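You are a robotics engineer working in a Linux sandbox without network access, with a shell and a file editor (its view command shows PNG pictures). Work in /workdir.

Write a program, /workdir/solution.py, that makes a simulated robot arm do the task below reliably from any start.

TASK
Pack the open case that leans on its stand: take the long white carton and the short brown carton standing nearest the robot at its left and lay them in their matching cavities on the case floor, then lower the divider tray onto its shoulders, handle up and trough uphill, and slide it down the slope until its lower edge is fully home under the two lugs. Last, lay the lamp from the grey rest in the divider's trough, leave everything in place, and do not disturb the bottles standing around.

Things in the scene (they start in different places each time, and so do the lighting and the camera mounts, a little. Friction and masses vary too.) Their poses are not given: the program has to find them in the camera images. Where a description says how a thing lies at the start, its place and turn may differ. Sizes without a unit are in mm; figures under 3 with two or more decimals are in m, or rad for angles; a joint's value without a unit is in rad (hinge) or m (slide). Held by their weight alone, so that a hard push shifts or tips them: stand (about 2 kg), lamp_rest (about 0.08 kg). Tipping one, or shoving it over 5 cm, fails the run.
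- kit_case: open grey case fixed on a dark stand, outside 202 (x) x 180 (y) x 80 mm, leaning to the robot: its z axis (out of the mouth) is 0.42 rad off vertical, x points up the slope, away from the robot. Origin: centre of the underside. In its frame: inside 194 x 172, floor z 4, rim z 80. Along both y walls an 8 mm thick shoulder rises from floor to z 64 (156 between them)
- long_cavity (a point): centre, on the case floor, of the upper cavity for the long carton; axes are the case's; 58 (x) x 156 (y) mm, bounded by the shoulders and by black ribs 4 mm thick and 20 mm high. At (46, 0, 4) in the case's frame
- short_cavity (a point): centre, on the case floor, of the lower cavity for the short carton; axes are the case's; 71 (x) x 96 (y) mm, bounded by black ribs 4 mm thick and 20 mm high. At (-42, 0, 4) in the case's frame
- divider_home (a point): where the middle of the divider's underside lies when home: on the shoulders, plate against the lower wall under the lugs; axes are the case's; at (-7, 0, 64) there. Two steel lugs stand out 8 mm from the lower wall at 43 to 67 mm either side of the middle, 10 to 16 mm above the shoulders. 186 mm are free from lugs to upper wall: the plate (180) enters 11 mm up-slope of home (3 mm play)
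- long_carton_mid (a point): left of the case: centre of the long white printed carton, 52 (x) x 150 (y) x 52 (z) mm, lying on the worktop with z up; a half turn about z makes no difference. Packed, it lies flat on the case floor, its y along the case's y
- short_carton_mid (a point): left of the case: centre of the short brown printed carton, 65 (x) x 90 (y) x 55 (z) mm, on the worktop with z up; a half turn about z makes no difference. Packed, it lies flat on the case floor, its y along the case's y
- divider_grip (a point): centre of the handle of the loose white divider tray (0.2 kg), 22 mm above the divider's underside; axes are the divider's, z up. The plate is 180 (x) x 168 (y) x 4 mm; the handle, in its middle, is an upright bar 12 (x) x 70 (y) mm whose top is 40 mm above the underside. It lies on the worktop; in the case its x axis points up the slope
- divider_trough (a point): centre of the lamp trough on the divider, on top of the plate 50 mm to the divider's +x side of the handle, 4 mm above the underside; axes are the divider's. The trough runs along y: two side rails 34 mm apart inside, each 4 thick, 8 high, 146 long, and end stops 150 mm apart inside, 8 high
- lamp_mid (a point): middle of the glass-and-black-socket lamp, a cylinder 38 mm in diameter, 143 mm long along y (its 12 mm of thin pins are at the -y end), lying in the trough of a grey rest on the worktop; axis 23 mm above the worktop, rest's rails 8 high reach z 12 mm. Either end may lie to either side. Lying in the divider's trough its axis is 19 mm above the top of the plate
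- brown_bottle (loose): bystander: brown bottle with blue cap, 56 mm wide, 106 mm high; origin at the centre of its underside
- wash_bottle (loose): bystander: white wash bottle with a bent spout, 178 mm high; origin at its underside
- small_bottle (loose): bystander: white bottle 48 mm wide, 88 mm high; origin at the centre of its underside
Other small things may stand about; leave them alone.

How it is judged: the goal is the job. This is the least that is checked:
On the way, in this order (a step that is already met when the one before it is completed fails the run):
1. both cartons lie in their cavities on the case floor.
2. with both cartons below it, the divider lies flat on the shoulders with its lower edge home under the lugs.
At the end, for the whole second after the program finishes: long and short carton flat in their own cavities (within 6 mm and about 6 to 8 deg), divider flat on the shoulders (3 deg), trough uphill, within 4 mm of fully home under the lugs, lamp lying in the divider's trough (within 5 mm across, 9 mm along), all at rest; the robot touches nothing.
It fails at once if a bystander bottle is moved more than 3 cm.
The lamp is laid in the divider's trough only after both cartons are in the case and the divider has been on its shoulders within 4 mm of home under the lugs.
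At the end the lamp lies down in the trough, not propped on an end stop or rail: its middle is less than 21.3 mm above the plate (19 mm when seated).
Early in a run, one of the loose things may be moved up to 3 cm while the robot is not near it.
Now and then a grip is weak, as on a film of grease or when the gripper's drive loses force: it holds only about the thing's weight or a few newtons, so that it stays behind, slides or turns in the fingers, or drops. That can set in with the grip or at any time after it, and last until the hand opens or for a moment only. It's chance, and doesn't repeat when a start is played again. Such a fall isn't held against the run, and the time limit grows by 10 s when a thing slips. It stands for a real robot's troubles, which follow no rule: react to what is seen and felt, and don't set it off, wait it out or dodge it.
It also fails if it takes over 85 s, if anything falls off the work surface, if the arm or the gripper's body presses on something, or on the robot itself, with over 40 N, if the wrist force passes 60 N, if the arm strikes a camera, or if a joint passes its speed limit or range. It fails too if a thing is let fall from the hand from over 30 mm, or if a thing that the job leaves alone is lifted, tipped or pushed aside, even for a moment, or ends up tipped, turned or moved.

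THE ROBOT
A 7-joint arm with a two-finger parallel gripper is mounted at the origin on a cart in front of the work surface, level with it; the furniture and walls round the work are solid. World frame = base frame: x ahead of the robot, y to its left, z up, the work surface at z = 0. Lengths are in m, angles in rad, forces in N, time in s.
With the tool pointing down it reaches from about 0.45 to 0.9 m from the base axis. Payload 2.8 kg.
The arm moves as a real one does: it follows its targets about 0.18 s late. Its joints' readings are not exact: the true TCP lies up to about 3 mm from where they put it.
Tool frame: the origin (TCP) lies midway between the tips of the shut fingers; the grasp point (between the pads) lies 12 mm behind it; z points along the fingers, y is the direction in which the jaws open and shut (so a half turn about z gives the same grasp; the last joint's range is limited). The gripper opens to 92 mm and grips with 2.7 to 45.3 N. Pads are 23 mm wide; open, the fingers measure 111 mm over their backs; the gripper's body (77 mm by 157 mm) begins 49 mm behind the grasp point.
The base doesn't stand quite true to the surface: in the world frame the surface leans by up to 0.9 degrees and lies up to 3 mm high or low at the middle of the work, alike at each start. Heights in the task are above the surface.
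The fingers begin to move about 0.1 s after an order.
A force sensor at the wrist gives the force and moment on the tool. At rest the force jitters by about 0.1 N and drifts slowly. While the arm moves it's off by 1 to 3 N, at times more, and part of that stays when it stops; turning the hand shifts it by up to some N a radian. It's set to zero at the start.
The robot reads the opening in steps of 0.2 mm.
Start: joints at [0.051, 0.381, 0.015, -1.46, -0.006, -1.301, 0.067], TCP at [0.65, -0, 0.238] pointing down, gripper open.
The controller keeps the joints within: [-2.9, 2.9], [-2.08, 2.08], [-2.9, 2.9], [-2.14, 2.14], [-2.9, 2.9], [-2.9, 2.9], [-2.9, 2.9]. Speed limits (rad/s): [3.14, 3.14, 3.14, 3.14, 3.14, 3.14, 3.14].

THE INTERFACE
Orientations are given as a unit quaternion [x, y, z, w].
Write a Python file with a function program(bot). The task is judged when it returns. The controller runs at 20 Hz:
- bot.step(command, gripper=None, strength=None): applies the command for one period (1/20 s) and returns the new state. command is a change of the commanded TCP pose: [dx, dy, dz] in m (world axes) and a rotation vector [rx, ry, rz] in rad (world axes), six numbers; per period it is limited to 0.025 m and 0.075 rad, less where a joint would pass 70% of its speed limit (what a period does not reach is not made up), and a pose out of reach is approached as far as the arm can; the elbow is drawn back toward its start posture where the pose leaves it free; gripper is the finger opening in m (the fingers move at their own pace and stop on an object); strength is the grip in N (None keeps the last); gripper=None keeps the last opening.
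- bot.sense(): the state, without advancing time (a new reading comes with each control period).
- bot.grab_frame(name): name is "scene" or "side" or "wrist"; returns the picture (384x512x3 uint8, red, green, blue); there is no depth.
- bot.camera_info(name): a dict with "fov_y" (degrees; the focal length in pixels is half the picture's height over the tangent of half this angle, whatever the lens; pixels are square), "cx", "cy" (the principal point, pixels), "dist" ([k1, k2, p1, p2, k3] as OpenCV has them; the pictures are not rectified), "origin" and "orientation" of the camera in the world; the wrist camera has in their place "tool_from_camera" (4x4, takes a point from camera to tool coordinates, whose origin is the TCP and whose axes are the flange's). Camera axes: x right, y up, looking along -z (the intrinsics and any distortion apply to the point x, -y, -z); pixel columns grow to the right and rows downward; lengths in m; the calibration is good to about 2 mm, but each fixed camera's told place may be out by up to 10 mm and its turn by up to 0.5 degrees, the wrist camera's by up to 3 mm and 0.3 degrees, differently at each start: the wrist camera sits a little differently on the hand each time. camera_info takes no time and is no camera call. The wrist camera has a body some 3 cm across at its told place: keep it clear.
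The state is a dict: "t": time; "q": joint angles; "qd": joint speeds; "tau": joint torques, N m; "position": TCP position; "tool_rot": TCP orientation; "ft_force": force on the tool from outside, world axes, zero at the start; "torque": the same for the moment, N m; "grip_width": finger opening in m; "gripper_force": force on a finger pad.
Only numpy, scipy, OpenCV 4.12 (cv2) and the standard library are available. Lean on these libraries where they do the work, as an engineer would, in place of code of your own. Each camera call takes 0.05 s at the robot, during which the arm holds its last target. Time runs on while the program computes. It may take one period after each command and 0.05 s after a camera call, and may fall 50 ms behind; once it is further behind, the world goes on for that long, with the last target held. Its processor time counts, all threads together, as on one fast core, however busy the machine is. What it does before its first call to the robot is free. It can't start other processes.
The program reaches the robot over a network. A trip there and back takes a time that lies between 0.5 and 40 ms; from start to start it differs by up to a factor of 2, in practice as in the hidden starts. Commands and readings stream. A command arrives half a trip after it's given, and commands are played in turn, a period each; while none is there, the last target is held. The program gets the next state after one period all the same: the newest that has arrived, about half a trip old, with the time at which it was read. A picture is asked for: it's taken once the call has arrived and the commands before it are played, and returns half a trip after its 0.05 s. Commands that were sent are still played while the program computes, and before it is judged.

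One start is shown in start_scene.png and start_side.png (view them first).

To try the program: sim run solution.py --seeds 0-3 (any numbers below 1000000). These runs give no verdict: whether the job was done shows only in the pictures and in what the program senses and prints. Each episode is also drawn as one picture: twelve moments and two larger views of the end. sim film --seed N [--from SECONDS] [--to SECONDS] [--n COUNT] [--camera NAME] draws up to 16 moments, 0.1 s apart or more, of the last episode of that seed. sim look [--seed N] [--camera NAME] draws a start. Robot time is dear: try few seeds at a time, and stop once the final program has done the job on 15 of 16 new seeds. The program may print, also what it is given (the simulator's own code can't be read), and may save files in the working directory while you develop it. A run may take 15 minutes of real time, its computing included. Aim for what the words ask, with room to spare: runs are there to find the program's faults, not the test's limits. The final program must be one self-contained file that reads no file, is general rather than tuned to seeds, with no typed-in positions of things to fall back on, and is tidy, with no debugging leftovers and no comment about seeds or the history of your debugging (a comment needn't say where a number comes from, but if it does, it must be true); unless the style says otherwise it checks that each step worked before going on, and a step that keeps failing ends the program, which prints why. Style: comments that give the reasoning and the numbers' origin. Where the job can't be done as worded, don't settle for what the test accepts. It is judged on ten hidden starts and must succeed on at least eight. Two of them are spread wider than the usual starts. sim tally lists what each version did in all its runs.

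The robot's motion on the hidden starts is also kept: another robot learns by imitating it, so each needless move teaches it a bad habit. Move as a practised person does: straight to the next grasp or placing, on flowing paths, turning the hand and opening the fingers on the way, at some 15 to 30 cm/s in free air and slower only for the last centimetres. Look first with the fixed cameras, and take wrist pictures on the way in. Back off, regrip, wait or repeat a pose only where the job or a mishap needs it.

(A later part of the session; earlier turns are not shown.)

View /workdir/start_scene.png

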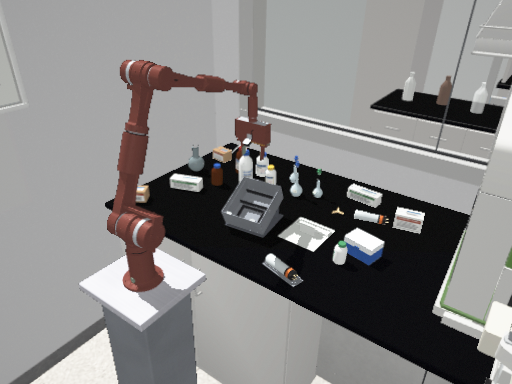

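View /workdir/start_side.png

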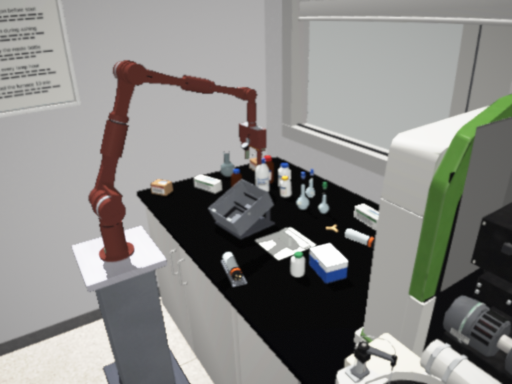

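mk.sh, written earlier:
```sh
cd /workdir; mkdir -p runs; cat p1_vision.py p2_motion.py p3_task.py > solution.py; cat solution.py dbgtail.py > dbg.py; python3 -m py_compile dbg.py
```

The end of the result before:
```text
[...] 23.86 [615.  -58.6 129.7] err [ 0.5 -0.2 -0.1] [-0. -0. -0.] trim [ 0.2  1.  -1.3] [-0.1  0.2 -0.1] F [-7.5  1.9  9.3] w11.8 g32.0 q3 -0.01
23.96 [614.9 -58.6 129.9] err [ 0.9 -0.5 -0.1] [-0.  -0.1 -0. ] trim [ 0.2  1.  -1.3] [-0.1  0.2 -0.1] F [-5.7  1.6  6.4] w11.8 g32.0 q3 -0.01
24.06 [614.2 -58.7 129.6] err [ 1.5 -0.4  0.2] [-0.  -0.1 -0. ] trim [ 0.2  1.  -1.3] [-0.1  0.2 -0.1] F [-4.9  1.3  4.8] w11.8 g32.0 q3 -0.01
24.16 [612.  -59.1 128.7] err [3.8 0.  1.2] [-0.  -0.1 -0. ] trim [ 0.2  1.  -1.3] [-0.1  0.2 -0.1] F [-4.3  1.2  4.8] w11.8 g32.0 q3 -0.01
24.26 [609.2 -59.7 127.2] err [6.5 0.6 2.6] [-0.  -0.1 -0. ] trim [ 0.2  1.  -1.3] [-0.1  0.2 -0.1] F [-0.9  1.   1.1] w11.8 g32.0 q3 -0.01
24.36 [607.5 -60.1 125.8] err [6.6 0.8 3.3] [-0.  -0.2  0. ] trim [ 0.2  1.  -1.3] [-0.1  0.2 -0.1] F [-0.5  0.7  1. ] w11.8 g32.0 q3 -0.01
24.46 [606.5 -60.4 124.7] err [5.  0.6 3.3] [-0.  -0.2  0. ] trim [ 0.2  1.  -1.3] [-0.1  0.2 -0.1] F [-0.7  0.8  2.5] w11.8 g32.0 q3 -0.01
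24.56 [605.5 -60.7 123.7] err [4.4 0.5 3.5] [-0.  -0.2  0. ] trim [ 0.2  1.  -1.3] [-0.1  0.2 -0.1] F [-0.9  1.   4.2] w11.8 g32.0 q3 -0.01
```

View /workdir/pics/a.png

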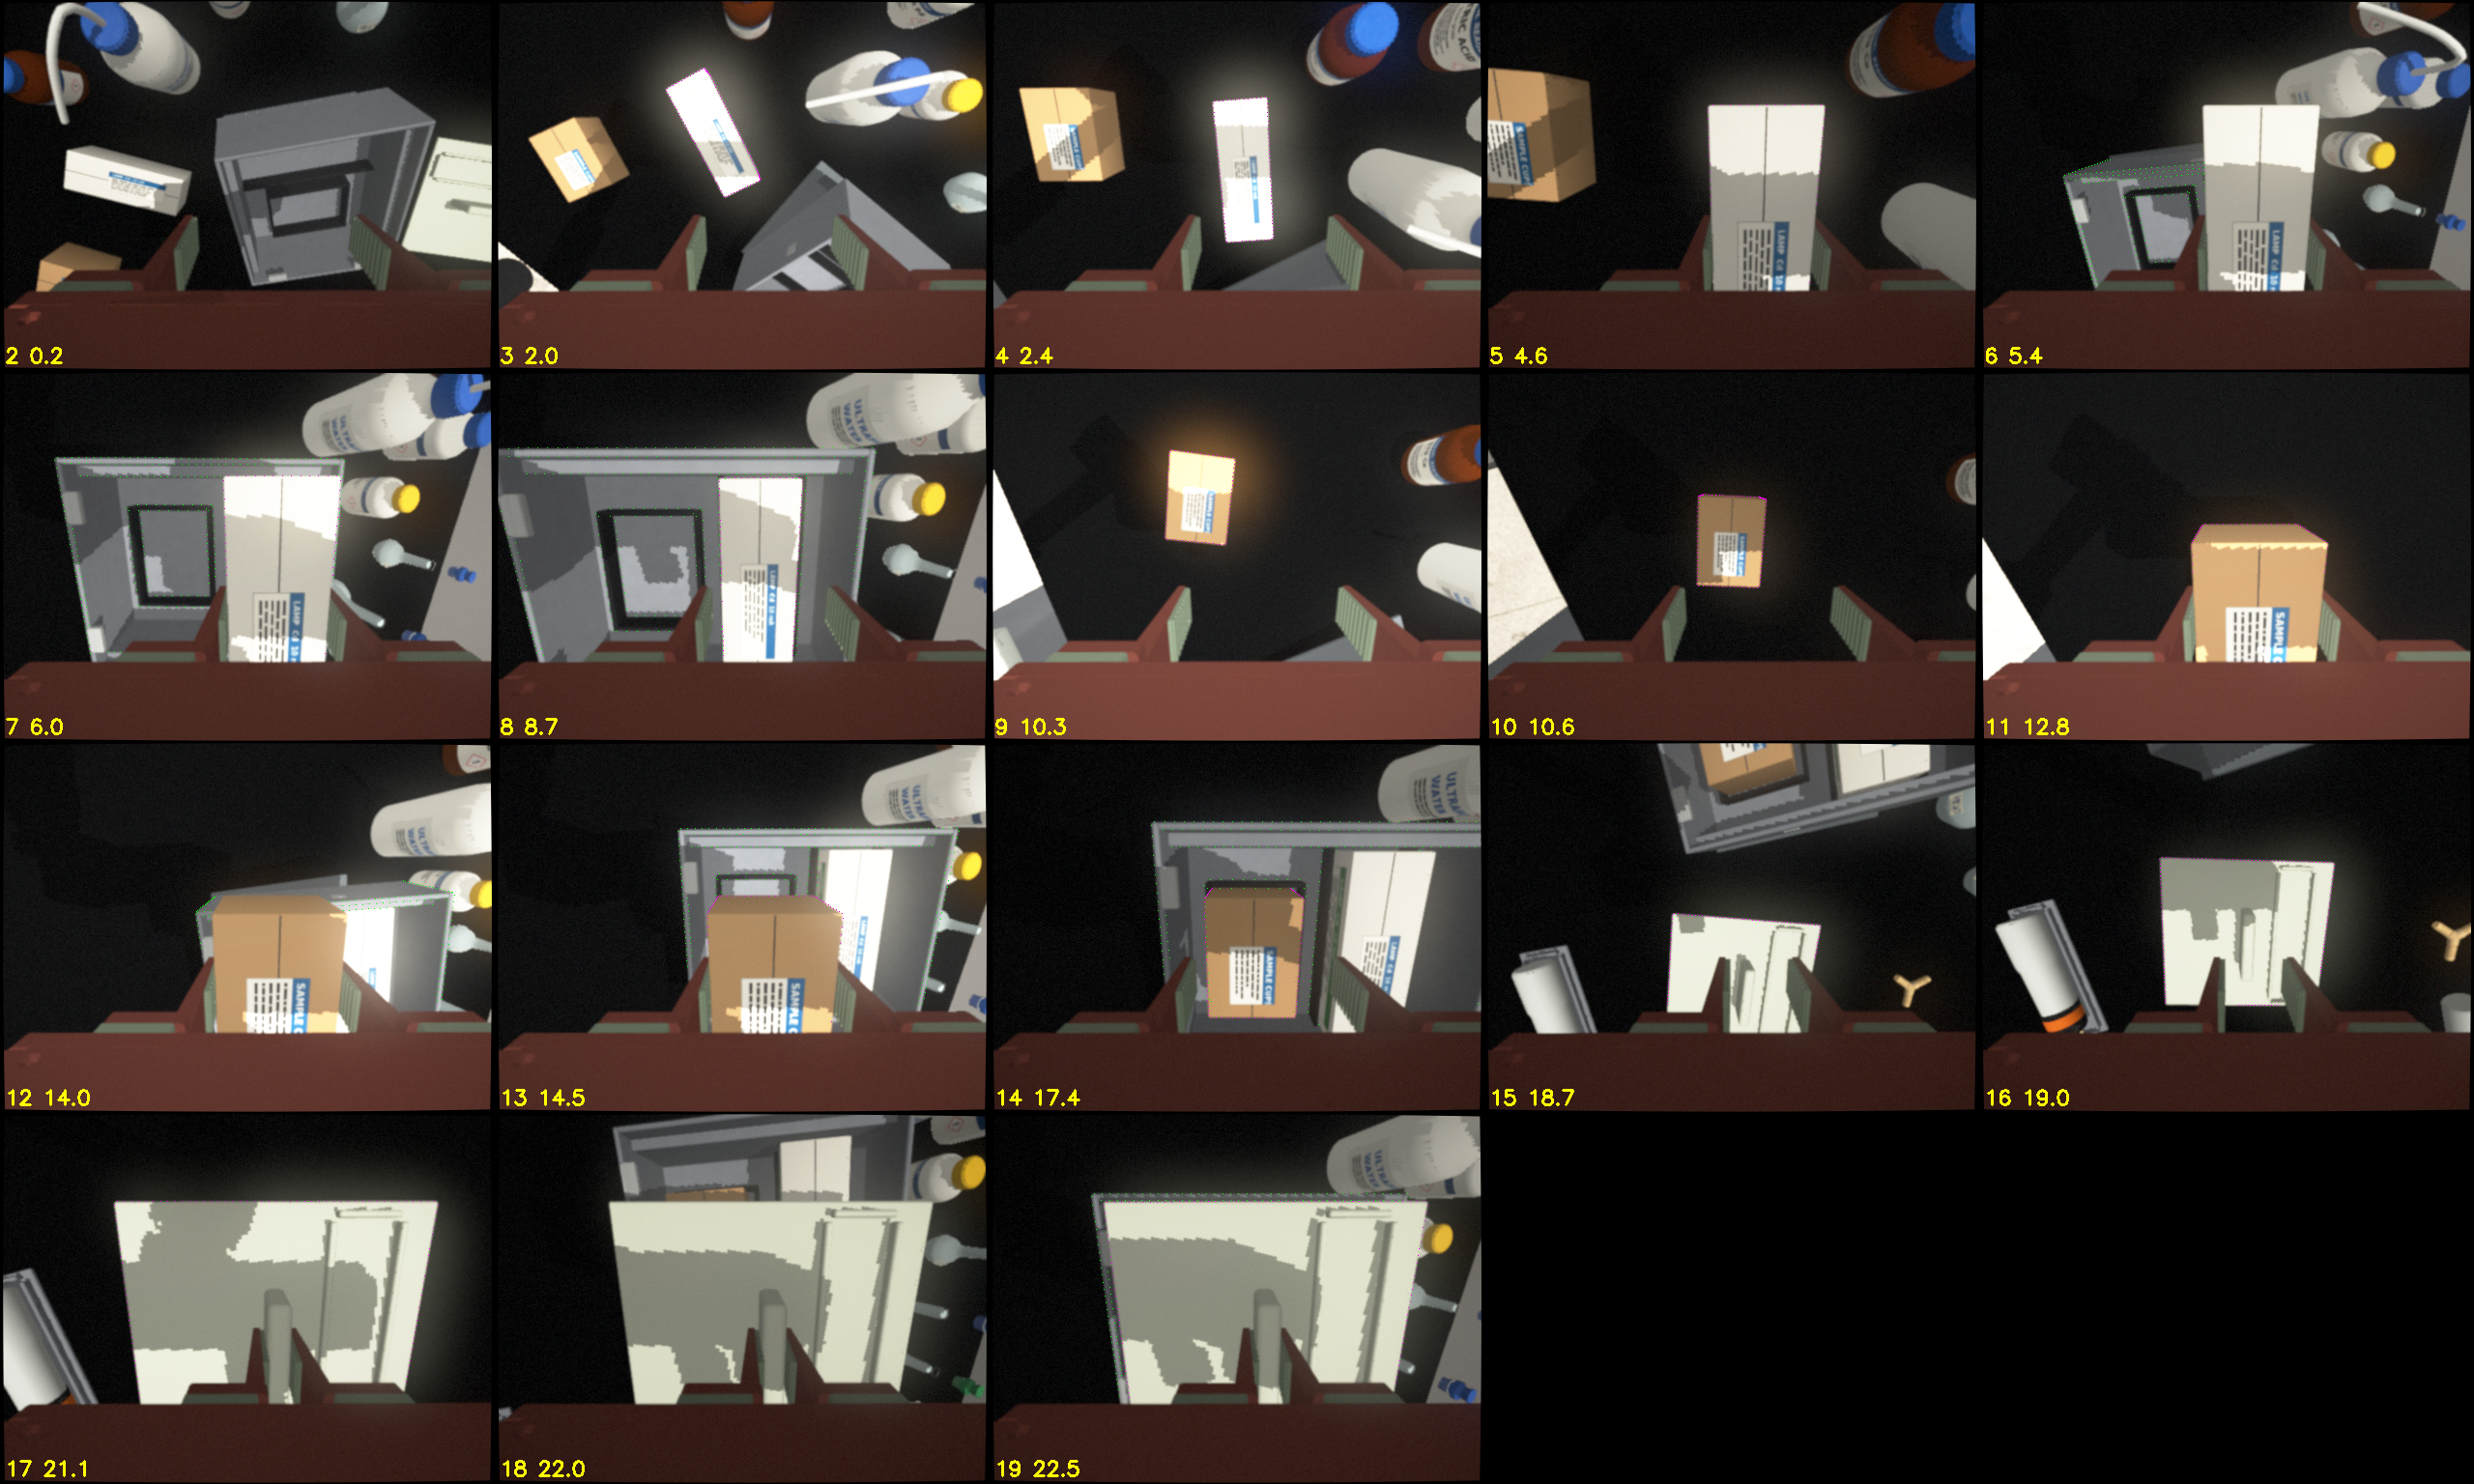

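```bash
cd /workdir; python3 - <<'E'
import pickle,numpy as np
np.set_printoptions(precision=1,suppress=True,linewidth=220)
L=pickle.load(open('runs/1.pkl','rb'))
for a,b in ((22.1,23.8),(5.9,7.8)):
  S=[x for x in L['steps'] if a<=x[0]['t']<=b]
  for s,ref,trim,h in S: print('%.2f'%s['t'],(s['q']-S[0][0]['q'])*1e3,s['tau'],s['position']*1e3,(ref[:3]+trim[:3])*1e3)
  print()
E
```

```text
22.12 [0. 0. 0. 0. 0. 0. 0.] [  1.  -17.    0.8   8.4   0.2   1.1   0. ] [602.2 -77.5 180.2] [602.9 -59.8 165.2]
22.18 [  7.6  -3.1   2.7 -10.7   1.5  17.5   0.4] [  0.5 -16.9   0.4   8.5   0.1   1.1   0. ] [602.5 -71.6 178.2] [602.9 -59.8 160.6]
22.23 [ 13.5  -3.7   4.6 -20.1   3.   33.5   0.4] [  0.5 -15.6   0.4   8.6   0.1   1.1  -0. ] [602.6 -67.1 175.2] [602.9 -59.7 156.8]
22.27 [ 17.7  -3.4   5.4 -28.4   5.1  48.1  -0.4] [  0.5 -10.5   0.5   8.9   0.1   1.3  -0.1] [602.7 -64.2 172.2] [602.9 -59.7 154.1]
22.32 [ 20.4  -1.2   5.5 -34.7   7.2  61.6  -2.3] [  0.9 -11.2   0.5   8.4   0.1   1.1  -0.1] [603.2 -62.7 169. ] [602.9 -59.6 152.8]
22.38 [ 22.2   2.2   5.5 -40.    9.3  72.2  -4.2] [  1.1 -12.1  -0.1   8.7   0.1   1.2  -0.1] [603.2 -61.7 165.3] [602.8 -59.6 152.3]
22.51 [ 25.2  10.1   5.4 -48.   13.3  88.7  -7.7] [  1.  -12.7  -1.7   8.7   0.1   1.2  -0. ] [603.2 -59.8 158.1] [602.9 -59.9 151. ]
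22.56 [ 25.9  11.8   4.9 -49.2  14.   91.7  -8.3] [  1.1 -12.2  -1.6   8.5   0.1   1.2  -0.1] [603.3 -59.7 156.8] [603.2 -59.9 150.3]
22.61 [ 26.5  13.5   3.9 -49.9  14.5  94.1  -8.6] [  1.2 -12.1  -1.5   8.4   0.1   1.2  -0.1] [603.4 -60.  155.7] [603.6 -59.8 149.5]
22.66 [ 27.3  15.4   2.8 -50.4  14.8  96.2  -8.7] [  1.2 -12.1  -1.5   8.4   0.2   1.2  -0.1] [603.5 -60.2 154.5] [604.1 -59.7 148.5]
22.71 [ 28.   17.5   1.7 -50.7  15.1  98.2  -8.7] [  1.2 -12.2  -1.5   8.4   0.1   1.1  -0. ] [603.7 -60.5 153.3] [604.6 -59.5 147.4]
22.76 [ 28.6  19.6   0.5 -50.7  15.3 100.1  -8.7] [  1.2 -12.2  -1.5   8.4   0.2   1.2  -0. ] [603.9 -60.9 152.1] [605.2 -59.3 146.1]
22.81 [ 29.2  22.   -0.5 -50.7  15.5 102.1  -8.7] [  1.2 -12.2  -1.5   8.4   0.2   1.1   0. ] [604.2 -61.2 151. ] [605.8 -59.  144.7]
22.86 [ 29.6  24.4  -1.4 -50.7  15.9 104.2  -8.7] [  1.2 -12.3  -1.5   8.5   0.1   1.2   0. ] [604.5 -61.6 149.7] [606.5 -58.7 143.3]
22.91 [ 29.8  27.1  -2.2 -50.7  16.3 106.5  -8.7] [  1.2 -12.4  -1.5   8.7   0.2   1.2   0. ] [604.9 -62.  148.4] [607.2 -58.4 141.8]
22.96 [ 30.4  29.9  -3.1 -50.7  16.7 109.   -8.7] [  1.7 -12.6  -1.1   8.9   0.2   1.1  -0. ] [605.3 -62.3 146.9] [607.9 -58.  140.4]
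23.01 [ 31.8  32.8  -3.6 -50.7  17.4 111.5  -8.7] [  1.3 -12.6  -1.5   9.1   0.2   1.1  -0.1] [605.8 -61.8 145.5] [608.6 -57.7 139. ]
23.06 [ 33.3  35.7  -3.9 -50.7  18.  114.2  -9. ] [  1.2 -12.6  -1.6   9.3   0.2   1.2  -0.1] [606.4 -61.1 143.9] [609.3 -57.5 137.8]
23.11 [ 34.8  38.7  -4.2 -50.7  18.6 116.9  -9.5] [  1.2 -12.8  -1.6   9.7   0.2   1.1  -0.1] [607.  -60.4 142.4] [609.8 -57.4 136.7]
23.16 [ 36.2  41.6  -4.5 -50.7  19.2 119.5 -10. ] [  1.2 -12.9  -1.6  10.    0.2   1.2  -0.1] [607.6 -59.8 141. ] [610.7 -57.3 135.1]
23.21 [ 37.5  44.3  -4.9 -50.7  19.8 122.1 -10.6] [  1.2 -12.8  -1.6  10.4   0.1   1.1  -0.1] [608.1 -59.3 139.5] [611.4 -57.3 133.7]
23.26 [ 38.6  47.2  -5.2 -50.7  20.5 124.8 -11.2] [  1.2 -12.8  -1.6  10.9   0.1   1.1  -0.1] [608.7 -58.9 138.1] [612.  -57.3 132.6]
23.31 [ 39.6  50.2  -5.6 -50.7  21.1 127.6 -11.8] [  1.2 -13.   -1.6  11.5   0.2   1.1  -0.1] [609.2 -58.5 136.6] [612.5 -57.3 131.7]
23.36 [ 40.4  53.1  -5.9 -50.7  21.8 130.2 -12.4] [  1.2 -13.2  -1.7  12.1   0.2   1.1  -0.1] [609.7 -58.3 135.1] [613.  -57.4 131.1]
23.41 [ 41.1  55.7  -6.3 -50.6  22.4 132.5 -13. ] [  1.2 -13.4  -1.7  12.3   0.1   1.2  -0.1] [610.2 -58.1 133.8] [613.5 -57.4 130.5]
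23.46 [ 41.8  58.1  -6.8 -50.   23.  134.6 -13.6] [  1.2 -13.4  -1.7  12.2   0.2   1.2  -0. ] [610.9 -58.1 132.9] [613.9 -57.5 129.8]
23.51 [ 42.3  60.1  -7.2 -49.1  23.6 136.6 -14.1] [  1.2 -13.3  -1.6  12.1   0.2   1.1  -0.1] [611.7 -58.1 132.3] [614.2 -57.5 129.1]
23.56 [ 42.8  61.9  -7.7 -48.3  24.2 138.2 -14.6] [  1.2 -13.3  -1.7  12.    0.2   1.1  -0.1] [612.4 -58.1 131.8] [614.5 -57.5 128.3]
23.61 [ 43.3  63.6  -8.2 -47.5  24.7 139.8 -15.1] [  1.2 -13.3  -1.7  12.    0.2   1.2  -0.1] [613.1 -58.2 131.3] [614.7 -57.5 127.5]
23.66 [ 43.7  65.3  -8.7 -46.9  25.2 141.3 -15.6] [  1.3 -13.3  -1.7  12.    0.2   1.1  -0. ] [613.7 -58.3 130.7] [614.9 -57.5 126.7]
23.71 [ 44.1  66.9  -9.2 -46.5  25.8 142.8 -16. ] [  1.3 -13.3  -1.7  12.    0.2   1.2  -0.1] [614.2 -58.3 130.1] [615.2 -57.5 125.9]
23.76 [ 44.5  68.4  -9.7 -46.1  26.3 144.1 -16.6] [  1.3 -12.9  -1.6  11.9   0.1   1.2  -0.1] [614.6 -58.4 129.5] [615.4 -57.4 125.1]

5.91 [0. 0. 0. 0. 0. 0. 0.] [ -0.8 -13.1  -1.2   8.9   0.2   1.1  -0.1] [633.  -53.  194.4] [631.8 -53.9 186.8]
6.03 [ 3.8  3.6 -0.8 -3.6  3.   6.3 -5.5] [ -0.4 -12.9  -2.4   8.7   0.    1.1  -0.1] [633.  -50.7 190.9] [631.6 -55.3 186.2]
6.08 [ 3.5  4.4 -2.1 -4.4  2.9  7.7 -6.3] [ -0.5 -12.7  -1.6   8.6   0.1   1.1  -0. ] [632.8 -51.8 190.1] [631.7 -55.3 185.3]
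6.13 [ 3.1  5.2 -3.5 -5.   2.9  9.1 -6.4] [ -0.1 -12.6  -1.5   8.5  -0.    1.1  -0. ] [632.6 -52.9 189.4] [632.  -54.9 184.1]
6.18 [ 2.7  6.3 -4.9 -5.7  2.9 10.5 -6.1] [  0.8 -12.6  -1.5   8.5  -0.3   1.1   0. ] [632.5 -54.1 188.5] [632.5 -54.4 182.5]
6.23 [ 2.3  7.6 -6.2 -6.4  2.9 12.3 -4.4] [  1.2 -12.5  -1.5   8.5  -0.7   1.1   0. ] [632.4 -55.2 187.5] [633.3 -53.9 180.6]
6.28 [ 1.8  9.4 -7.3 -7.1  2.2 14.6 -2.6] [  1.2 -12.5  -1.5   8.5  -0.7   1.1   0. ] [632.5 -56.4 186.3] [634.2 -53.4 178.4]
6.33 [ 1.7 11.7 -8.6 -7.7  1.1 17.4 -0.8] [  1.8 -12.7  -1.1   8.4  -0.6   1.1   0. ] [632.7 -57.7 184.9] [635.3 -52.8 175.9]
6.38 [ 2.9 14.5 -9.9 -8.2  0.4 20.6  0.6] [  1.7 -12.5  -1.1   8.5  -0.6   1.1   0. ] [633.1 -57.9 183.2] [636.6 -52.3 173.1]
6.43 [ 4.3 18.  -9.6 -8.6  0.1 24.3  1.5] [  1.6 -12.6  -1.2   8.5  -0.6   1.1   0. ] [633.9 -57.2 181.2] [637.9 -51.8 170.1]
6.48 [ 6.4 22.1 -9.3 -8.9  0.1 28.7  2. ] [  1.1 -12.8  -1.1   8.4  -0.6   1.1   0. ] [635.  -55.8 178.9] [639.4 -51.5 166.8]
6.53 [ 8.6 26.7 -9.3 -9.1  0.1 33.4  2.3] [  1.1 -12.8  -0.9   8.4  -0.6   1.1   0. ] [636.1 -54.6 176.4] [640.9 -51.2 163.2]
6.58 [10.5 31.9 -9.3 -9.3  0.1 38.7  2.3] [  1.1 -13.   -0.7   8.4  -0.4   1.1   0. ] [637.4 -53.6 173.5] [642.4 -50.9 159.6]
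6.63 [12.2 37.5 -9.2 -9.5  0.1 44.5  2.3] [  1.1 -13.1  -0.3   8.3  -0.2   1.1   0. ] [638.7 -52.9 170.5] [644.1 -50.7 155.8]
6.68 [13.5 43.6 -9.2 -9.6  0.1 50.6  2.3] [  1.1 -13.3   0.1   8.3   0.1   1.1  -0. ] [640.1 -52.3 167.2] [645.7 -50.4 151.9]
6.73 [14.4 50.  -9.2 -9.7  0.7 57.1  2.3] [  1.1 -13.5   0.6   8.3   0.1   1.1  -0.1] [641.6 -51.9 163.7] [647.4 -50.2 148. ]
6.78 [14.6 56.8 -9.  -9.7  1.6 63.9  1.6] [  1.2 -13.7   0.7   8.3   0.1   1.1  -0. ] [643.1 -51.8 160.1] [649.1 -49.9 144.1]
6.83 [14.3 63.7 -8.4 -9.7  2.6 70.8  1. ] [  1.1 -13.8   0.7   8.3   0.1   1.1  -0.1] [644.7 -51.7 156.3] [650.7 -49.6 140.2]
6.88 [13.9 70.9 -7.7 -9.7  3.6 77.8  0.3] [  0.9 -14.1   0.7   8.5   0.1   1.1  -0.1] [646.2 -51.7 152.5] [652.4 -49.3 136.4]
6.93 [13.4 78.1 -6.9 -9.7  4.6 84.9 -0.3] [  0.8 -14.3   0.6   8.7   0.1   1.1  -0.1] [647.8 -51.6 148.5] [654.  -49.  132.7]
6.98 [12.8 85.4 -6.  -9.7  5.5 91.9 -1. ] [  0.8 -14.5   0.6   9.    0.1   1.1  -0.1] [649.3 -51.7 144.5] [655.5 -48.7 129.2]
7.03 [12.1 92.6 -5.2 -9.7  6.4 98.8 -1.7] [  1.  -14.7   0.6   9.4   0.1   1.1  -0.1] [650.7 -51.7 140.6] [657.  -48.4 125.8]
7.08 [ 11.4  99.6  -4.4  -9.7   7.2 105.5  -2.3] [  1.3 -14.9   0.6   9.9   0.1   1.1  -0.1] [652.1 -51.8 136.7] [658.4 -48.1 122.7]
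7.13 [ 10.9 106.5  -3.8  -9.7   7.9 112.   -2.8] [  1.7 -15.2   1.   10.5   0.2   1.1  -0.1] [653.3 -52.  132.9] [659.7 -47.8 119.9]
7.18 [ 11.1 113.1  -3.   -9.7   8.7 118.1  -3.4] [  1.3 -15.3   0.6  11.2   0.1   1.1  -0.1] [654.6 -51.5 129.2] [660.9 -47.5 117.4]
7.23 [ 11.5 119.3  -2.2  -9.7   9.4 123.9  -3.9] [  1.2 -15.5   0.5  12.    0.1   1.1  -0.1] [655.7 -50.9 125.7] [662.  -47.2 115.2]
7.28 [ 12.  125.2  -1.5  -9.4  10.1 129.2  -4.3] [  1.2 -15.8   0.5  12.1   0.1   1.1  -0.1] [656.9 -50.2 122.6] [663.  -47.1 113.3]
7.33 [ 12.5 130.6  -0.9  -8.5  10.6 134.2  -4.8] [  1.3 -15.8   0.5  11.9   0.1   1.1  -0.1] [658.4 -49.7 120. ] [664.1 -46.9 111.1]
7.38 [ 12.9 135.4  -0.3  -7.3  11.1 138.7  -5.1] [  1.2 -15.7   0.5  11.8   0.1   1.1  -0.1] [659.9 -49.2 117.9] [665.  -46.7 109.2]
7.43 [ 13.3 140.    0.2  -6.1  11.5 142.9  -5.5] [  1.2 -15.8   0.5  11.7   0.1   1.1  -0.1] [661.3 -48.8 115.9] [665.7 -46.6 107.6]
7.48 [ 13.7 144.4   0.6  -5.1  11.9 146.9  -5.8] [  1.2 -16.    0.5  11.7   0.1   1.1  -0.1] [662.6 -48.4 113.9] [666.2 -46.6 106.4]
7.53 [ 13.9 148.4   1.   -4.2  12.3 150.4  -6. ] [  1.2 -16.2   0.5  11.7   0.1   1.1  -0.1] [663.7 -48.1 112.1] [666.6 -46.6 105.5]
7.58 [ 14.2 151.8   1.3  -3.4  12.7 153.4  -6.3] [  1.2 -16.3   0.5  11.7   0.1   1.1  -0.1] [664.7 -47.8 110.5] [666.8 -46.6 104.7]
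7.63 [ 14.3 154.7   1.6  -2.8  13.  155.9  -6.5] [  1.2 -16.3   0.5  11.7   0.1   1.1  -0.1] [665.4 -47.7 109.1] [667.1 -46.6 103.9]
7.68 [ 14.5 157.1   1.7  -2.3  13.2 158.   -6.7] [  1.2 -16.3   0.5  11.7   0.1   1.1  -0.1] [666.1 -47.6 108. ] [667.4 -46.6 103.1]
7.73 [ 14.6 159.1   1.7  -1.8  13.5 159.7  -6.9] [  1.2 -16.2   0.5  11.6   0.1   1.1  -0.1] [666.6 -47.5 107.1] [667.6 -46.6 102.3]
7.78 [ 14.6 160.9   1.8  -1.5  13.7 161.3  -7. ] [  1.2 -16.2   0.5  11.6   0.1   1.1  -0.1] [667.  -47.5 106.2] [667.9 -46.7 101.6]
```

```bash
cd /workdir; python3 - <<'E'
s=open('p2_motion.py').read()
s=s.replace('''        level, pushed, lingered = wrench(), 0, 0
''','''        if not self.touching:
            self.level = wrench()
        pushed, lingered = 0, 0
''').replace("wrench() - level","wrench() - self.level").replace('''            elif not pushed:
                level += 0.12 * change''','''            elif not (pushed or self.touching):
                self.level = self.level + 0.12 * change''').replace('''if np.linalg.norm(aside) > 3.5:''','''if np.linalg.norm(aside) > 3.5:''')
s=s.replace("self.touching = False\n        self.opening,","self.touching, self.level = False, None  # level: what the force sensor reads when free\n        self.opening,")
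open('p2_motion.py','w').write(s)
s=open('p3_task.py').read()
a=s.index('    def carry');b=s.index('    def let_go')
s=s[:a]+'''    def carry(self, thing, way_in):
        """Bring the thing to the start of its way in, measuring it and the case on the way."""
        arm = self.arm

        def start():
            return self.hand_for(thing, way_in()[0][0])

        lying = arm.goal[2]
        self.travel(start(), lift=0.06)
        arm.run_until(lambda: arm.state["position"][2] > lying + 0.04)
        change = self.measure_in_hand(arm.look(), thing, first=True)
        if change is None or np.linalg.norm(change[:3]) > 0.012 or np.linalg.norm(change[3:]) > 0.1:
            raise Mishap(f"the {thing.name} is slipping in the fingers")
        arm.steer(start())
        self.until_within(0.035)
        # The stand may have been shoved early on; by the divider's turn the case is well known.
        self.measure_case(arm.look(), wide=thing in (self.long, self.short))
        arm.steer(start())
        arm.finish()

    def lower(self, thing, way_in, slack):
        """Follow the way in, a list of (pose in the case, start, duration), then creep on until
        the seat is felt. A contact more than the slack too high is an edge caught: lift off,
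        look again and shy away from that side."""
        arm = self.arm
        aim = np.zeros(3)
        for _ in range(TRIES):
            view = arm.look()
            if self.measure_in_hand(view, thing) is None:
                raise Mishap(f"the {thing.name} has shifted in the fingers")
            self.measure_case(view)
            down = -self.case[:3, 2]
            steps = [(self.hand_for(thing, frame(aim) @ T), *timing) for T, *timing in way_in()]
            off = np.linalg.norm((to_coords(steps[0][0]) - arm.goal) * (1, 1, 1, 0.1, 0.1, 0.1))
            arm.go(steps[0][0], 0.3 + 15 * off)
            if off > 0.004:
                arm.finish(early=0.1)
            for hand, start, duration in steps[1:]:
                arm.go(hand, duration, start)
            contact = arm.press(down, CREEP + 0.005, 0.016)
            short = (steps[-1][0][:3, 3] - arm.pose[:3, 3]) @ down + CREEP
            if short < slack:
                return
            print(f"{arm.state['t']:.1f} s: the {thing.name} caught {short / MM:.0f} mm above its seat")
            lever = self.case[:3, :3].T @ np.cross(contact[:3], contact[3:]) * (1, 1, 0)
            aim -= 0.0012 * lever / (np.linalg.norm(lever) + 1e-9)
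            arm.go(steps[0][0])
            arm.wait(0.3)
            arm.touching = False
            arm.finish()
        raise Mishap(f"the {thing.name} does not go in")

'''+s[b:]
a=s.index('    def place_carton');b=s.index('    def recover')
s=s[:a]+'''    def place_carton(self, thing):
        middle = 0.046 if thing is self.long else -0.042
        half = thing.shape.corners[-1]
        flat = frame((middle, 0, 0.004 + half[2]))

        def way_in():
            """Flat, if the arm can tilt that far. Near the base it cannot: then the carton goes
            in on its uphill edge, centred between the 20 mm ribs, and settles as the jaws open."""
            for short_of in np.arange(0, 0.31, 0.02):
                edge = middle + half[0] * np.cos(short_of) - 0.01 * np.tan(short_of)
                seat = frame((edge, 0, 0.004), turn(Y * short_of)) @ frame((-half[0], 0, half[2]))
                if reach_to_spare(self.hand_for(thing, seat)) > 0:
                    break
            return [(frame(Z * (RIM + 0.010)) @ seat, 0, 0), (frame(Z * CREEP) @ seat, 0, 1.5)]

        self.carry(thing, way_in)
        self.lower(thing, way_in, slack=0.008)
        view = self.let_go(thing, thing.width + 0.016)
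        self.measure_case(view, also=(thing.shape, self.case @ flat))
        self.check_packed(view, thing, flat, (0.006, 0.006, 0.006))

    def place_divider(self, thing):
        arm = self.arm

        def way_in():
            """The plate has 2 mm of play to each side, about what the joints' friction and backlash
            take. So it enters edge first: its left edge dips in 2.5 mm wide of the middle, closes
            up to the left wall, and the right edge then swings down with all the play to itself."""
            def plate(aside, left_edge, tilt):
                return frame((0.004, 0.084 + aside, left_edge), turn(-X * tilt)) @ frame(-Y * 0.084)

            return [(plate(-0.0025, RIM + 0.008, 0.07), 0, 0),
                    (plate(-0.0025, RIM - 0.007, 0.07), 0, 0.55),
                    (plate(0.002, RIM - 0.007, 0.07), 0.35, 0.35),
                    (plate(0.002, RIM - 0.008, 0), 0.55, 0.55),
                    (plate(0, HOME[2, 3] + CREEP, 0), 1.0, 0.35)]

        self.carry(thing, way_in)
        self.lower(thing, way_in, slack=0.005)
        start, downhill = arm.pose[:3, 3], -self.case[:3, 0]
        arm.shift(self.case[:3, 2] * 0.0007, 0.1)  # unload it, so that friction is not taken for the wall
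        arm.shift(downhill * 0.006, 0.45)
        arm.press(downhill, 0.011, 0.014, limit=6)
        if (arm.pose[:3, 3] - start) @ downhill < 0.006:
            raise Mishap("the divider does not slide home")
        view = self.let_go(thing, 0.03)
        self.measure_case(view, also=(thing.shape, self.case @ HOME))
        self.check_packed(view, thing, HOME, (0.003, 0.004, 0.005))

    def place_lamp(self, thing):
        def way_in():
            """Into the trough, nearly against the lower rail, which it would roll to. Being round,
            it needs no more of the case's tilt than the arm can reach."""
            plate = self.packed[self.divider.name][1]
            for short_of in np.arange(0, 0.21, 0.02):
                seat = frame((plate[0, 3] + 0.0495, plate[1, 3], HOME[2, 3] + 0.023), turn(Y * short_of))
                if reach_to_spare(self.hand_for(thing, seat)) > 0:
                    break
            return [(frame(Z * 0.04) @ seat, 0, 0), (frame(Z * CREEP) @ seat, 0, 0.9)]

        self.carry(thing, way_in)
        self.lower(thing, way_in, slack=0.004)
        lies = inv(self.case) @ self.arm.pose @ thing.in_hand
        view = self.let_go(thing, 0.052)
        self.check_packed(view, thing, lies, (0.004, 0.006, 0.005))

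'''+s[b:]
s=s.replace('''    def hand_for(self, thing, seat, height=0.0):
        """The hand's pose that holds the thing at the seat (case frame), so high above it."""
        options = [self.case @ frame(Z * height) @ seat @''','''    def hand_for(self, thing, T):
        """The hand's pose that holds the thing at T in the case's frame."""
        options = [self.case @ T @''')
s=s.replace('''wide=False):
        others = self.in_the_way()[:-1]
''','''wide=False, also=None):
        others = self.in_the_way()[:-1] + ([also] if also else [])
''')
s=s.replace("TRIES = 4","CREEP = 0.005  # the last stretch to a seat is felt for\nTRIES = 4")
open('p3_task.py','w').write(s)
E
sh mk.sh; sim run dbg.py --seeds 1-1; python3 an.py 2 18 40;  python3 st.py 2 22.4 26 2
```

View /workdir/pics/a.png

```text
seed 1: ran (32.97 s)
  peaks (forces smoothed over 0.04 s; joint_speed as a share of its limit): {'wrist_N': 12.31, 'joint_speed': 0.39}
  printed:
    31.6 s: the lamp has shifted in the fingers
    exit
    run 2
seed 1 drawn, picture: /workdir/pics/film_23_1.png
1 run
15 18.4  | div w [ 582.6 -327.7    6.4] [-9.   0.6 -0.4] a1.00 s0.52
16 18.6  | div w [ 583.6 -324.4    6.8] [-8.7  0.6 -0.4] a1.00 s0.74
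17 20.7  | div hand [-0.3 -1.5 11.5] [-0.  -0.2 -0.1] a1.00 s0.65
18 21.6  | case w [639.  -52.8  58.4] [ 10.3 -23.3  -0.2] a0.79 s0.21
19 22.0  | div hand [-0.4 -1.4 11.5] [-0.  -0.1 -0.1] a1.00 s0.65 | case w [638.  -54.5  58.1] [ 10.  -23.3  -0.1] a0.78 s0.25
20 25.6  | case w [637.5 -55.   59.8] [ 10.1 -23.3  -0.1] a0.89 s0.34 | div incase [-7.1  1.6 63.4] [-0.  0. -0.] a1.00 s0.65
21 27.1  | lamp w [ 372.3 -327.7   31.9] [ 6.3  0.7 -0.2] a1.00 s0.48
22 27.4  | lamp w [ 372.8 -341.5   31.6] [ 6.4  0.7 -0.2] a0.98 s0.84
23 29.8  | lamp hand [  3.9  -2.9 -12.8] [-0.1  0.8  0. ] a0.96 s0.41
24 31.1  | case w [640.1 -53.5  58.4] [ 10.1 -23.4  -0.1] a0.92 s0.46
25 31.5  | lamp hand [18.3  0.1  5.9] [-0.1  0.9  0. ] a0.27 s0.74
3.5417 press None [ 17.4 235.9 -34.3]
7.6833 press [-5.1  0.2  8.7] [46.7  0.5 30.3]
11.675 press None [-107.   359.5   22.5]
16.275 press [-5.   0.8  6.3] [-41.3   0.   30.2]
19.7583 press None [-107.  -255.7    3.9]
23.7083 press [-5.8  0.6  7.7] [ 5.7  0.8 63.2]
24.8583 press None [-7.1  0.9 66.3]
28.8 press None [-298.7 -236.1   91.2]
22.41 [607.1 -60.2 144.7] err [-2.2 -1.4  5.7] [-0. -0.  0.] trim [-0.3  0.8 -2.3] [-0.1  0.2 -0.1] F [-0.1  0.9 -1.5] w11.8 g32.0 q3 -0.03
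22.51 [607.4 -58.3 143.3] err [-1.5 -4.2  3.5] [-0.1 -0.  -0.1] trim [-0.3  1.1 -2.1] [-0.1  0.2 -0. ] F [-0.1  0.7 -1.1] w11.8 g32.0 q3 -0.03
22.61 [607.3 -56.6 142.9] err [-0.8 -5.6  1.2] [-0.3 -0.  -0.3] trim [-0.1  1.8 -2. ] [-0.   0.2  0. ] F [-0.1  0.8 -1.3] w11.8 g32.0 q3 -0.03
22.71 [607.8 -56.4 141.7] err [-0.7 -2.5  1.3] [-1.  -0.2 -0.2] trim [-0.1  1.9 -1.9] [-0.   0.2  0. ] F [ 0.2  0.8 -1.5] w11.8 g32.0 q3 -0.03
22.81 [608.6 -56.5 139.9] err [-1.8 -1.1  1.6] [-1.7 -0.3 -0.3] trim [ 0.   1.9 -1.6] [-0.   0.2  0. ] F [ 0.4  0.8 -1.2] w11.8 g32.0 q3 -0.03
22.91 [609.3 -56.7 138.3] err [-3.1 -1.   1.1] [-2.  -0.2 -0.5] trim [ 0.4  2.2 -1.2] [-0.   0.1  0. ] F [ 0.5  0.2 -1. ] w11.8 g32.0 q3 -0.03
23.01 [609.9 -56.8 137.1] err [-3.  -1.   0.8] [-1.8 -0.2 -0.4] trim [ 0.7  2.4 -0.9] [-0.   0.1  0. ] F [-0.   0.4 -0.9] w11.8 g32.0 q3 -0.02
23.11 [610.4 -57.4 136.1] err [-2.8 -0.5  0.6] [-1.1 -0.  -0.3] trim [ 1.1  2.7 -0.5] [0.1 0.1 0.1] F [-0.3  0.6 -1.6] w11.8 g32.0 q3 -0.01
23.21 [611.7 -58.  133.4] err [-2.8  0.2  2.7] [-0.5  0.  -0.2] trim [ 1.4  2.9 -0.3] [0.1 0.1 0.1] F [ 0.3  0.6 -1.4] w11.8 g32.0 q3 -0.01
23.31 [612.7 -58.3 131.3] err [-1.8  0.8  4.1] [-0.1 -0.  -0.1] trim [ 1.2  2.9 -0.3] [0.1 0.1 0.1] F [ 0.1  0.1 -1. ] w11.8 g32.0 q3 -0.00
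23.41 [613.3 -58.2 129.8] err [-1.   0.9  3.9] [ 0. -0.  0.] trim [ 1.1  2.6 -0.5] [0.1 0.1 0.1] F [ 0.  -0.  -1.2] w11.8 g32.0 q3 -0.00
23.51 [613.9 -58.1 128.4] err [-0.4  0.9  3.8] [ 0.1 -0.   0.1] trim [ 0.8  2.3 -0.8] [0.1 0.1 0.1] F [ 0.2  0.  -1.3] w11.8 g32.0 q3 -0.00
23.61 [614.6 -58.  126.9] err [-0.1  0.9  3.7] [ 0.1 -0.1  0.1] trim [ 0.5  2.1 -1. ] [0.  0.1 0.1] F [ 0.1  0.3 -1.2] w11.8 g32.0 q3 -0.00
23.71 [615.2 -57.9 125.4] err [-0.1  0.8  4.2] [ 0.1 -0.1  0.1] trim [ 0.3  1.9 -1.3] [0.  0.2 0. ] F [-5.8  0.9  6.5] w11.8 g32.0 q3 -0.00
23.81 [613.9 -57.3 130.7] err [ 1.8  0.  -1. ] [-0.  -0.1  0. ] trim [ 0.3  1.9 -1.3] [0.  0.2 0. ] F [-6.8  0.4  8.4] w11.8 g32.0 q3 -0.00
23.91 [611.9 -57.5 130.8] err [ 4.   0.3 -1.1] [ 0.  -0.1  0. ] trim [ 0.3  1.9 -1.3] [0.  0.2 0. ] F [-3.7  0.2  4.6] w11.8 g32.0 q3 -0.00
24.01 [608.6 -58.1 129.8] err [7.  1.1 0.2] [ 0.  -0.1  0. ] trim [ 0.3  1.9 -1.3] [0.  0.2 0. ] F [ 0.6  0.3 -1.6] w11.8 g32.0 q3 -0.00
24.11 [606.2 -58.5 128.7] err [7.4 1.2 1.5] [ 0.1 -0.1 -0. ] trim [ 0.3  1.9 -1.3] [0.  0.2 0. ] F [ 0.6 -0.3 -1.4] w11.8 g32.0 q3 -0.01
24.21 [604.7 -58.7 128.1] err [5.4 0.9 1.3] [ 0.1 -0.  -0. ] trim [ 0.3  1.9 -1.3] [0.  0.2 0. ] F [ 0.5 -0.6 -1.1] w11.8 g32.0 q3 -0.01
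24.31 [603.5 -59.  127.5] err [4.2 0.7 1.3] [ 0. -0. -0.] trim [ 0.3  1.9 -1.3] [0.  0.2 0. ] F [ 0.9 -0.9 -1.2] w11.8 g32.0 q3 -0.01
24.41 [602.2 -59.2 127. ] err [3.7 0.6 1.4] [ 0.  -0.1 -0. ] trim [ 0.3  1.9 -1.3] [0.  0.2 0. ] F [ 0.8 -0.8 -1.6] w11.8 g32.0 q3 -0.01
24.51 [600.9 -59.4 126.4] err [3.5 0.6 1.5] [ 0.  -0.1 -0. ] trim [ 0.3  1.9 -1.3] [0.  0.2 0. ] F [ 1.3 -1.2 -1.5] w11.8 g32.0 q3 -0.01
24.61 [599.7 -59.6 125.9] err [3.4 0.5 1.5] [ 0.  -0.1 -0. ] trim [ 0.3  1.9 -1.3] [0.  0.2 0. ] F [ 1.5 -1.6 -1.2] w11.8 g32.0 q3 -0.02
24.71 [598.4 -59.9 125.3] err [3.9 0.6 1.9] [ 0.  -0.2 -0. ] trim [ 0.3  1.9 -1.3] [0.  0.2 0. ] F [ 2.4 -1.2 -1.1] w11.8 g32.0 q3 -0.02
24.81 [598.4 -59.9 125.3] err [3.8 0.6 1.9] [-0.  -0.4  0. ] trim [ 0.3  1.9 -1.3] [0.  0.2 0. ] F [ 3.7 -1.2 -0.7] w11.8 g32.0 q3 -0.02
24.91 [598.4 -59.9 125.3] err [3.6 0.6 2.1] [-0.  -0.5  0. ] trim [ 0.3  1.9 -1.3] [0.  0.2 0. ] F [ 4.7 -1.5 -0.5] w11.8 g32.0 q3 -0.02
25.01 [598.4 -59.9 125.3] err [2.7 0.9 1.8] [ 0.  -0.3  0.5] trim [ 0.3  1.9 -1.3] [0.  0.2 0. ] F [ 3.  -0.7  0.6] w13.7 g0.3 q3 -0.02
25.11 [598.4 -59.9 125.3] err [-0.6  5.2 -0.8] [0.4 0.3 0.6] trim [ 0.3  1.9 -1.3] [0.  0.2 0. ] F [0.7 2.2 0.3] w27.3 g0.0 q3 -0.02
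25.21 [596.5 -60.2 129.8] err [ 1.6  7.5 -5.2] [0.4 0.2 0.7] trim [ 0.4 -0.8 -1. ] [-0.1  0.1 -0.3] F [0.2 1.2 0.6] w29.6 g0.0 q3 -0.02
25.31 [591.4 -61.3 142.2] err [  6.2   5.7 -16.1] [0.3 0.1 0.4] trim [ 0.5 -1.1 -1. ] [-0.2  0.  -0.3] F [0.8 0.9 0.1] w29.9 g0.0 q3 -0.02
25.41 [584.2 -62.7 159.2] err [ 10.2   3.6 -26.7] [0.1 0.1 0.1] trim [ 0.5 -1.2 -1. ] [-0.2  0.  -0.3] F [ 0.4  0.7 -0.1] w29.9 g0.0 q3 -0.03
25.51 [576.9 -64.1 176.6] err [ 11.8   0.5 -32.1] [-0.1  0.1 -0.3] trim [ 0.5 -1.1 -1. ] [-0.2  0.  -0.3] F [ 0.3  0.7 -1.2] w29.9 g0.0 q3 -0.03
25.69 [569.3 -65.7 194.8] err [  8.   -1.6 -20.1] [-0.1 -0.1 -0.4] trim [ 0.6 -0.9 -1. ] [-0.2  0.  -0.3] F [0.3 1.2 0.7] w29.9 g0.0 q3 -0.05
25.79 [568.5 -66.4 195.7] err [  4.7  -1.6 -10.4] [-0.1 -0.2 -0.3] trim [ 0.5 -0.5 -0.8] [-0.1  0.1 -0.2] F [-0.5  0.9 -0.2] w29.9 g0.0 q3 -0.05
25.89 [565.  -71.3 195.7] err [ 5.7  3.1 -3.6] [-0.  -0.6 -0.2] trim [ 0.3  0.1 -0.6] [-0.1  0.1 -0.1] F [-0.1  1.3  0.1] w31.8 g0.0 q3 -0.05
25.99 [558.1 -81.1 195.7] err [10.1 12.4 -1.1] [ 0.2 -1.2  0. ] trim [ 0.3  0.2 -0.5] [-0.1  0.1 -0.1] F [0.2 0.7 0.4] w51.7 g0.0 q3 -0.06
```

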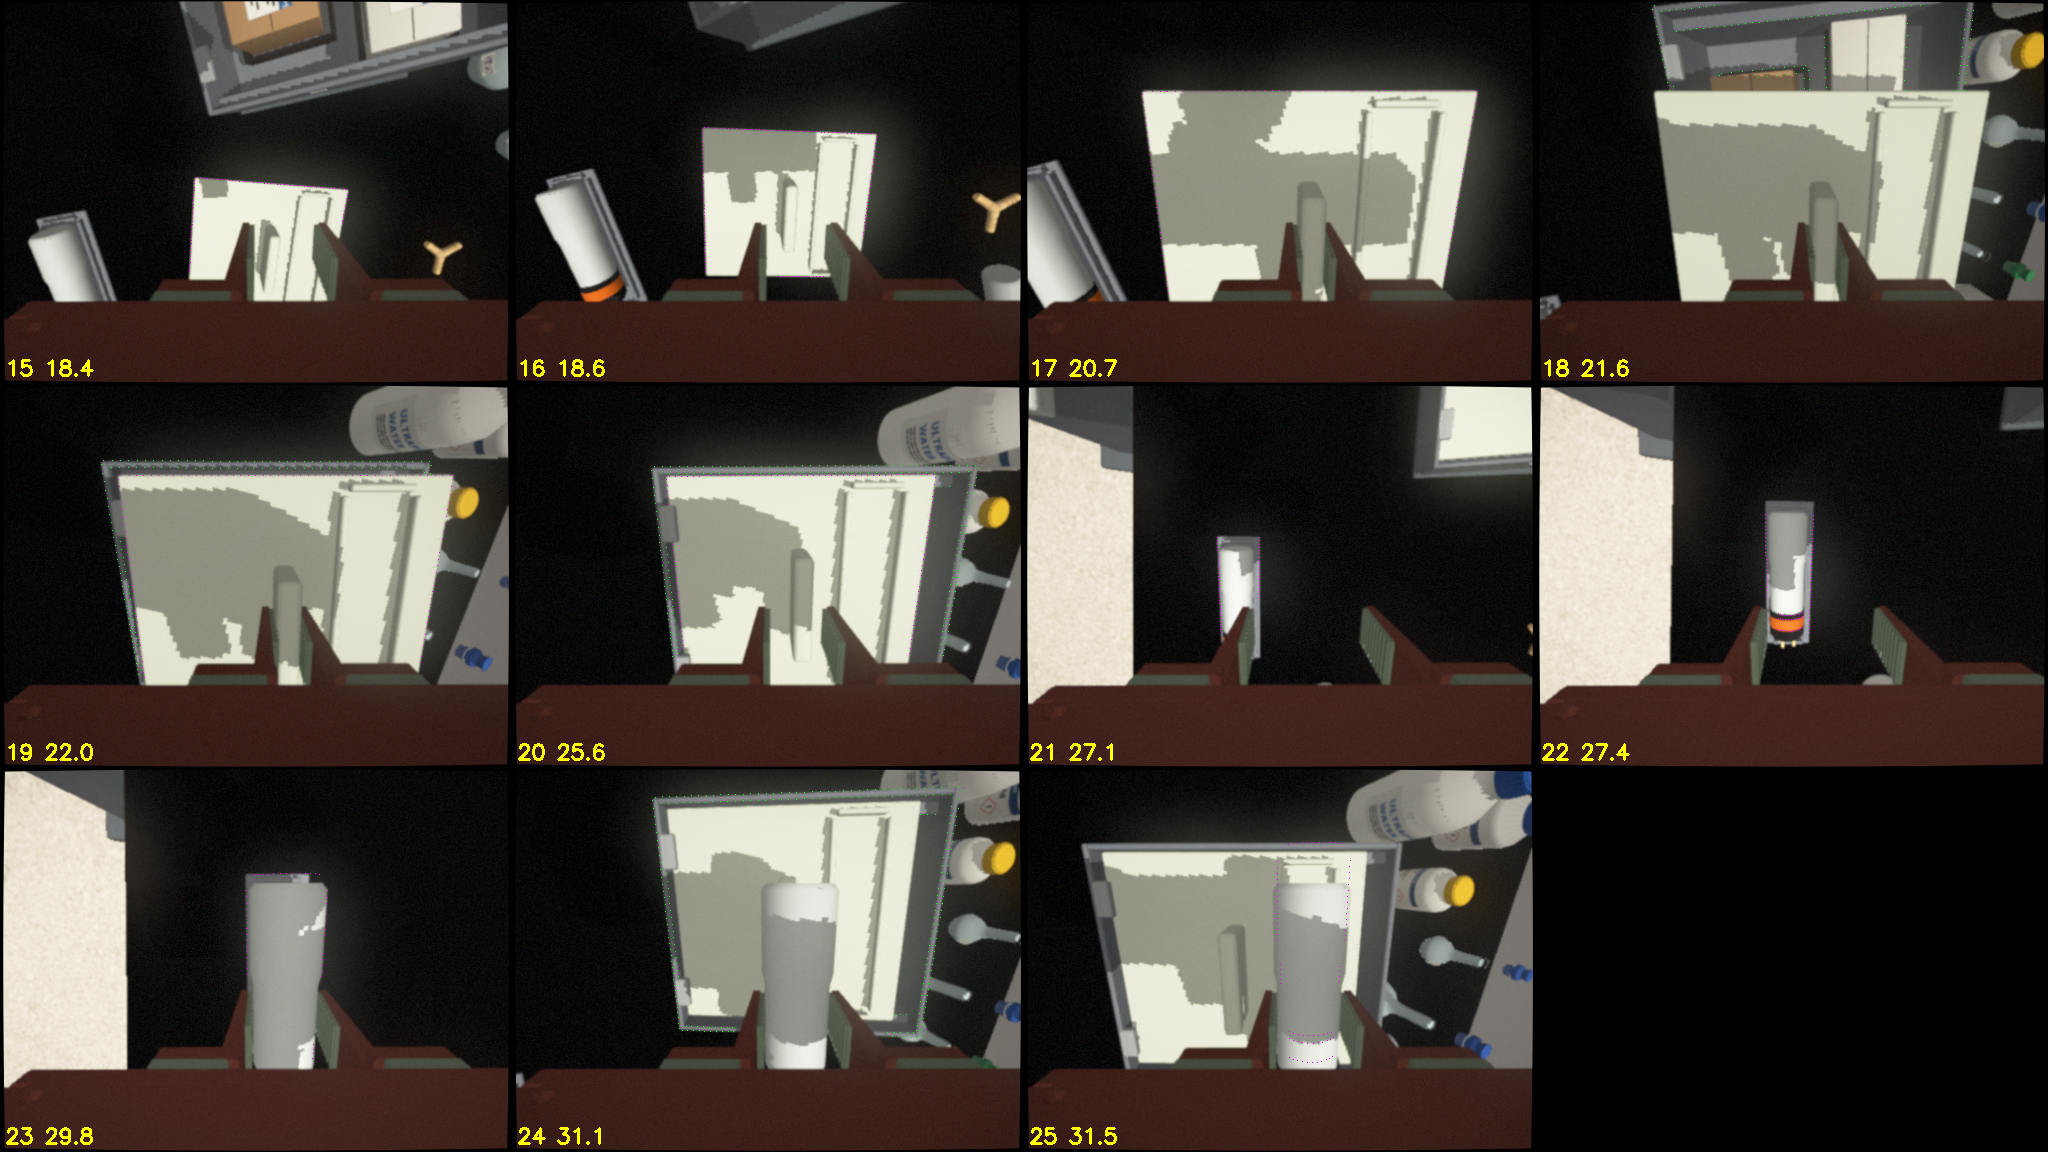

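```bash
cd /workdir; python3 - <<'E'
s=open('p3_task.py').read()
s=s.replace('''        arm.run_until(lambda: arm.state["position"][2] > lying + 0.04)
''','''        # The lamp has to be well off its rest to have black behind it.
        arm.run_until(lambda: arm.state["position"][2] > lying + (0.12 if thing is self.lamp else 0.04))
''')
s=s.replace('''            if self.measure_in_hand(view, thing) is None:
                raise Mishap(f"the {thing.name} has shifted in the fingers")
''','''            self.measure_in_hand(view, thing)
''')
s=s.replace("arm.press(downhill, 0.011, 0.014, limit=6)","arm.press(downhill, 0.012, 0.014)")
s=s.replace('''        if match.agree < 0.7:
            match = find_again(view, thing, self.in_the_way())''','''        if match.agree < 0.85:
            match = best_of([match, find_again(view, thing, self.in_the_way())])''')
open('p3_task.py','w').write(s)
E
sh mk.sh; sim run dbg.py --seeds 0-0;  sim run dbg.py --seeds 2-5
```

```text
seed 0: ran (36.47 s, 0.11 s of it while the program computed)
  peaks (forces smoothed over 0.04 s; joint_speed as a share of its limit): {'wrist_N': 11.52, 'joint_speed': 0.34}
  printed:
    35.1 s: the lamp is not seen to lie right
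    exit
    run 3
seed 0 drawn, picture: /workdir/pics/film_24_0.png
1 run
seed 2: ran (43.42 s)
  peaks (forces smoothed over 0.04 s; joint_speed as a share of its limit): {'wrist_N': 22.06, 'joint_speed': 0.37}
  printed:
    37.8 s: the lamp caught 11 mm above its seat
    39.4 s: the lamp caught 25 mm above its seat
    40.6 s: the lamp caught 24 mm above its seat
    41.7 s: the lamp caught 23 mm above its seat
    42.1 s: the lamp does not go in
    exit
    run 7
seed 3: ran (36.98 s)
  peaks (forces smoothed over 0.04 s; joint_speed as a share of its limit): {'wrist_N': 23.62, 'joint_speed': 0.47}
  printed:
    31.0 s: the lamp caught 11 mm above its seat
    32.5 s: the lamp caught 12 mm above its seat
    33.9 s: the lamp caught 13 mm above its seat
    35.3 s: the lamp caught 14 mm above its seat
    35.7 s: the lamp does not go in
    exit
    run 6
seed 4: ran (34.56 s, 0.12 s of it while the program computed)
  peaks (forces smoothed over 0.04 s; joint_speed as a share of its limit): {'wrist_N': 15.77, 'joint_speed': 0.53}
  printed:
    33.2 s: the lamp is not seen to lie right
    exit
    run 5
seed 5: ran (15.11 s)
  peaks (forces smoothed over 0.04 s; joint_speed as a share of its limit): {'wrist_N': 15.12, 'joint_speed': 0.2}
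  printed:
    7.1 s: the long carton caught 53 mm above its seat
    8.7 s: the long carton caught 42 mm above its seat
    10.6 s: the long carton caught 30 mm above its seat
    13.3 s: the long carton caught 45 mm above its seat
    13.8 s: the long carton does not go in
    exit
    run 4
seed 2 drawn, picture: /workdir/pics/film_28_2.png
seed 3 drawn, picture: /workdir/pics/film_28_3.png
seed 4 drawn, picture: /workdir/pics/film_28_4.png
seed 5 drawn, picture: /workdir/pics/film_28_5.png
4 run
```

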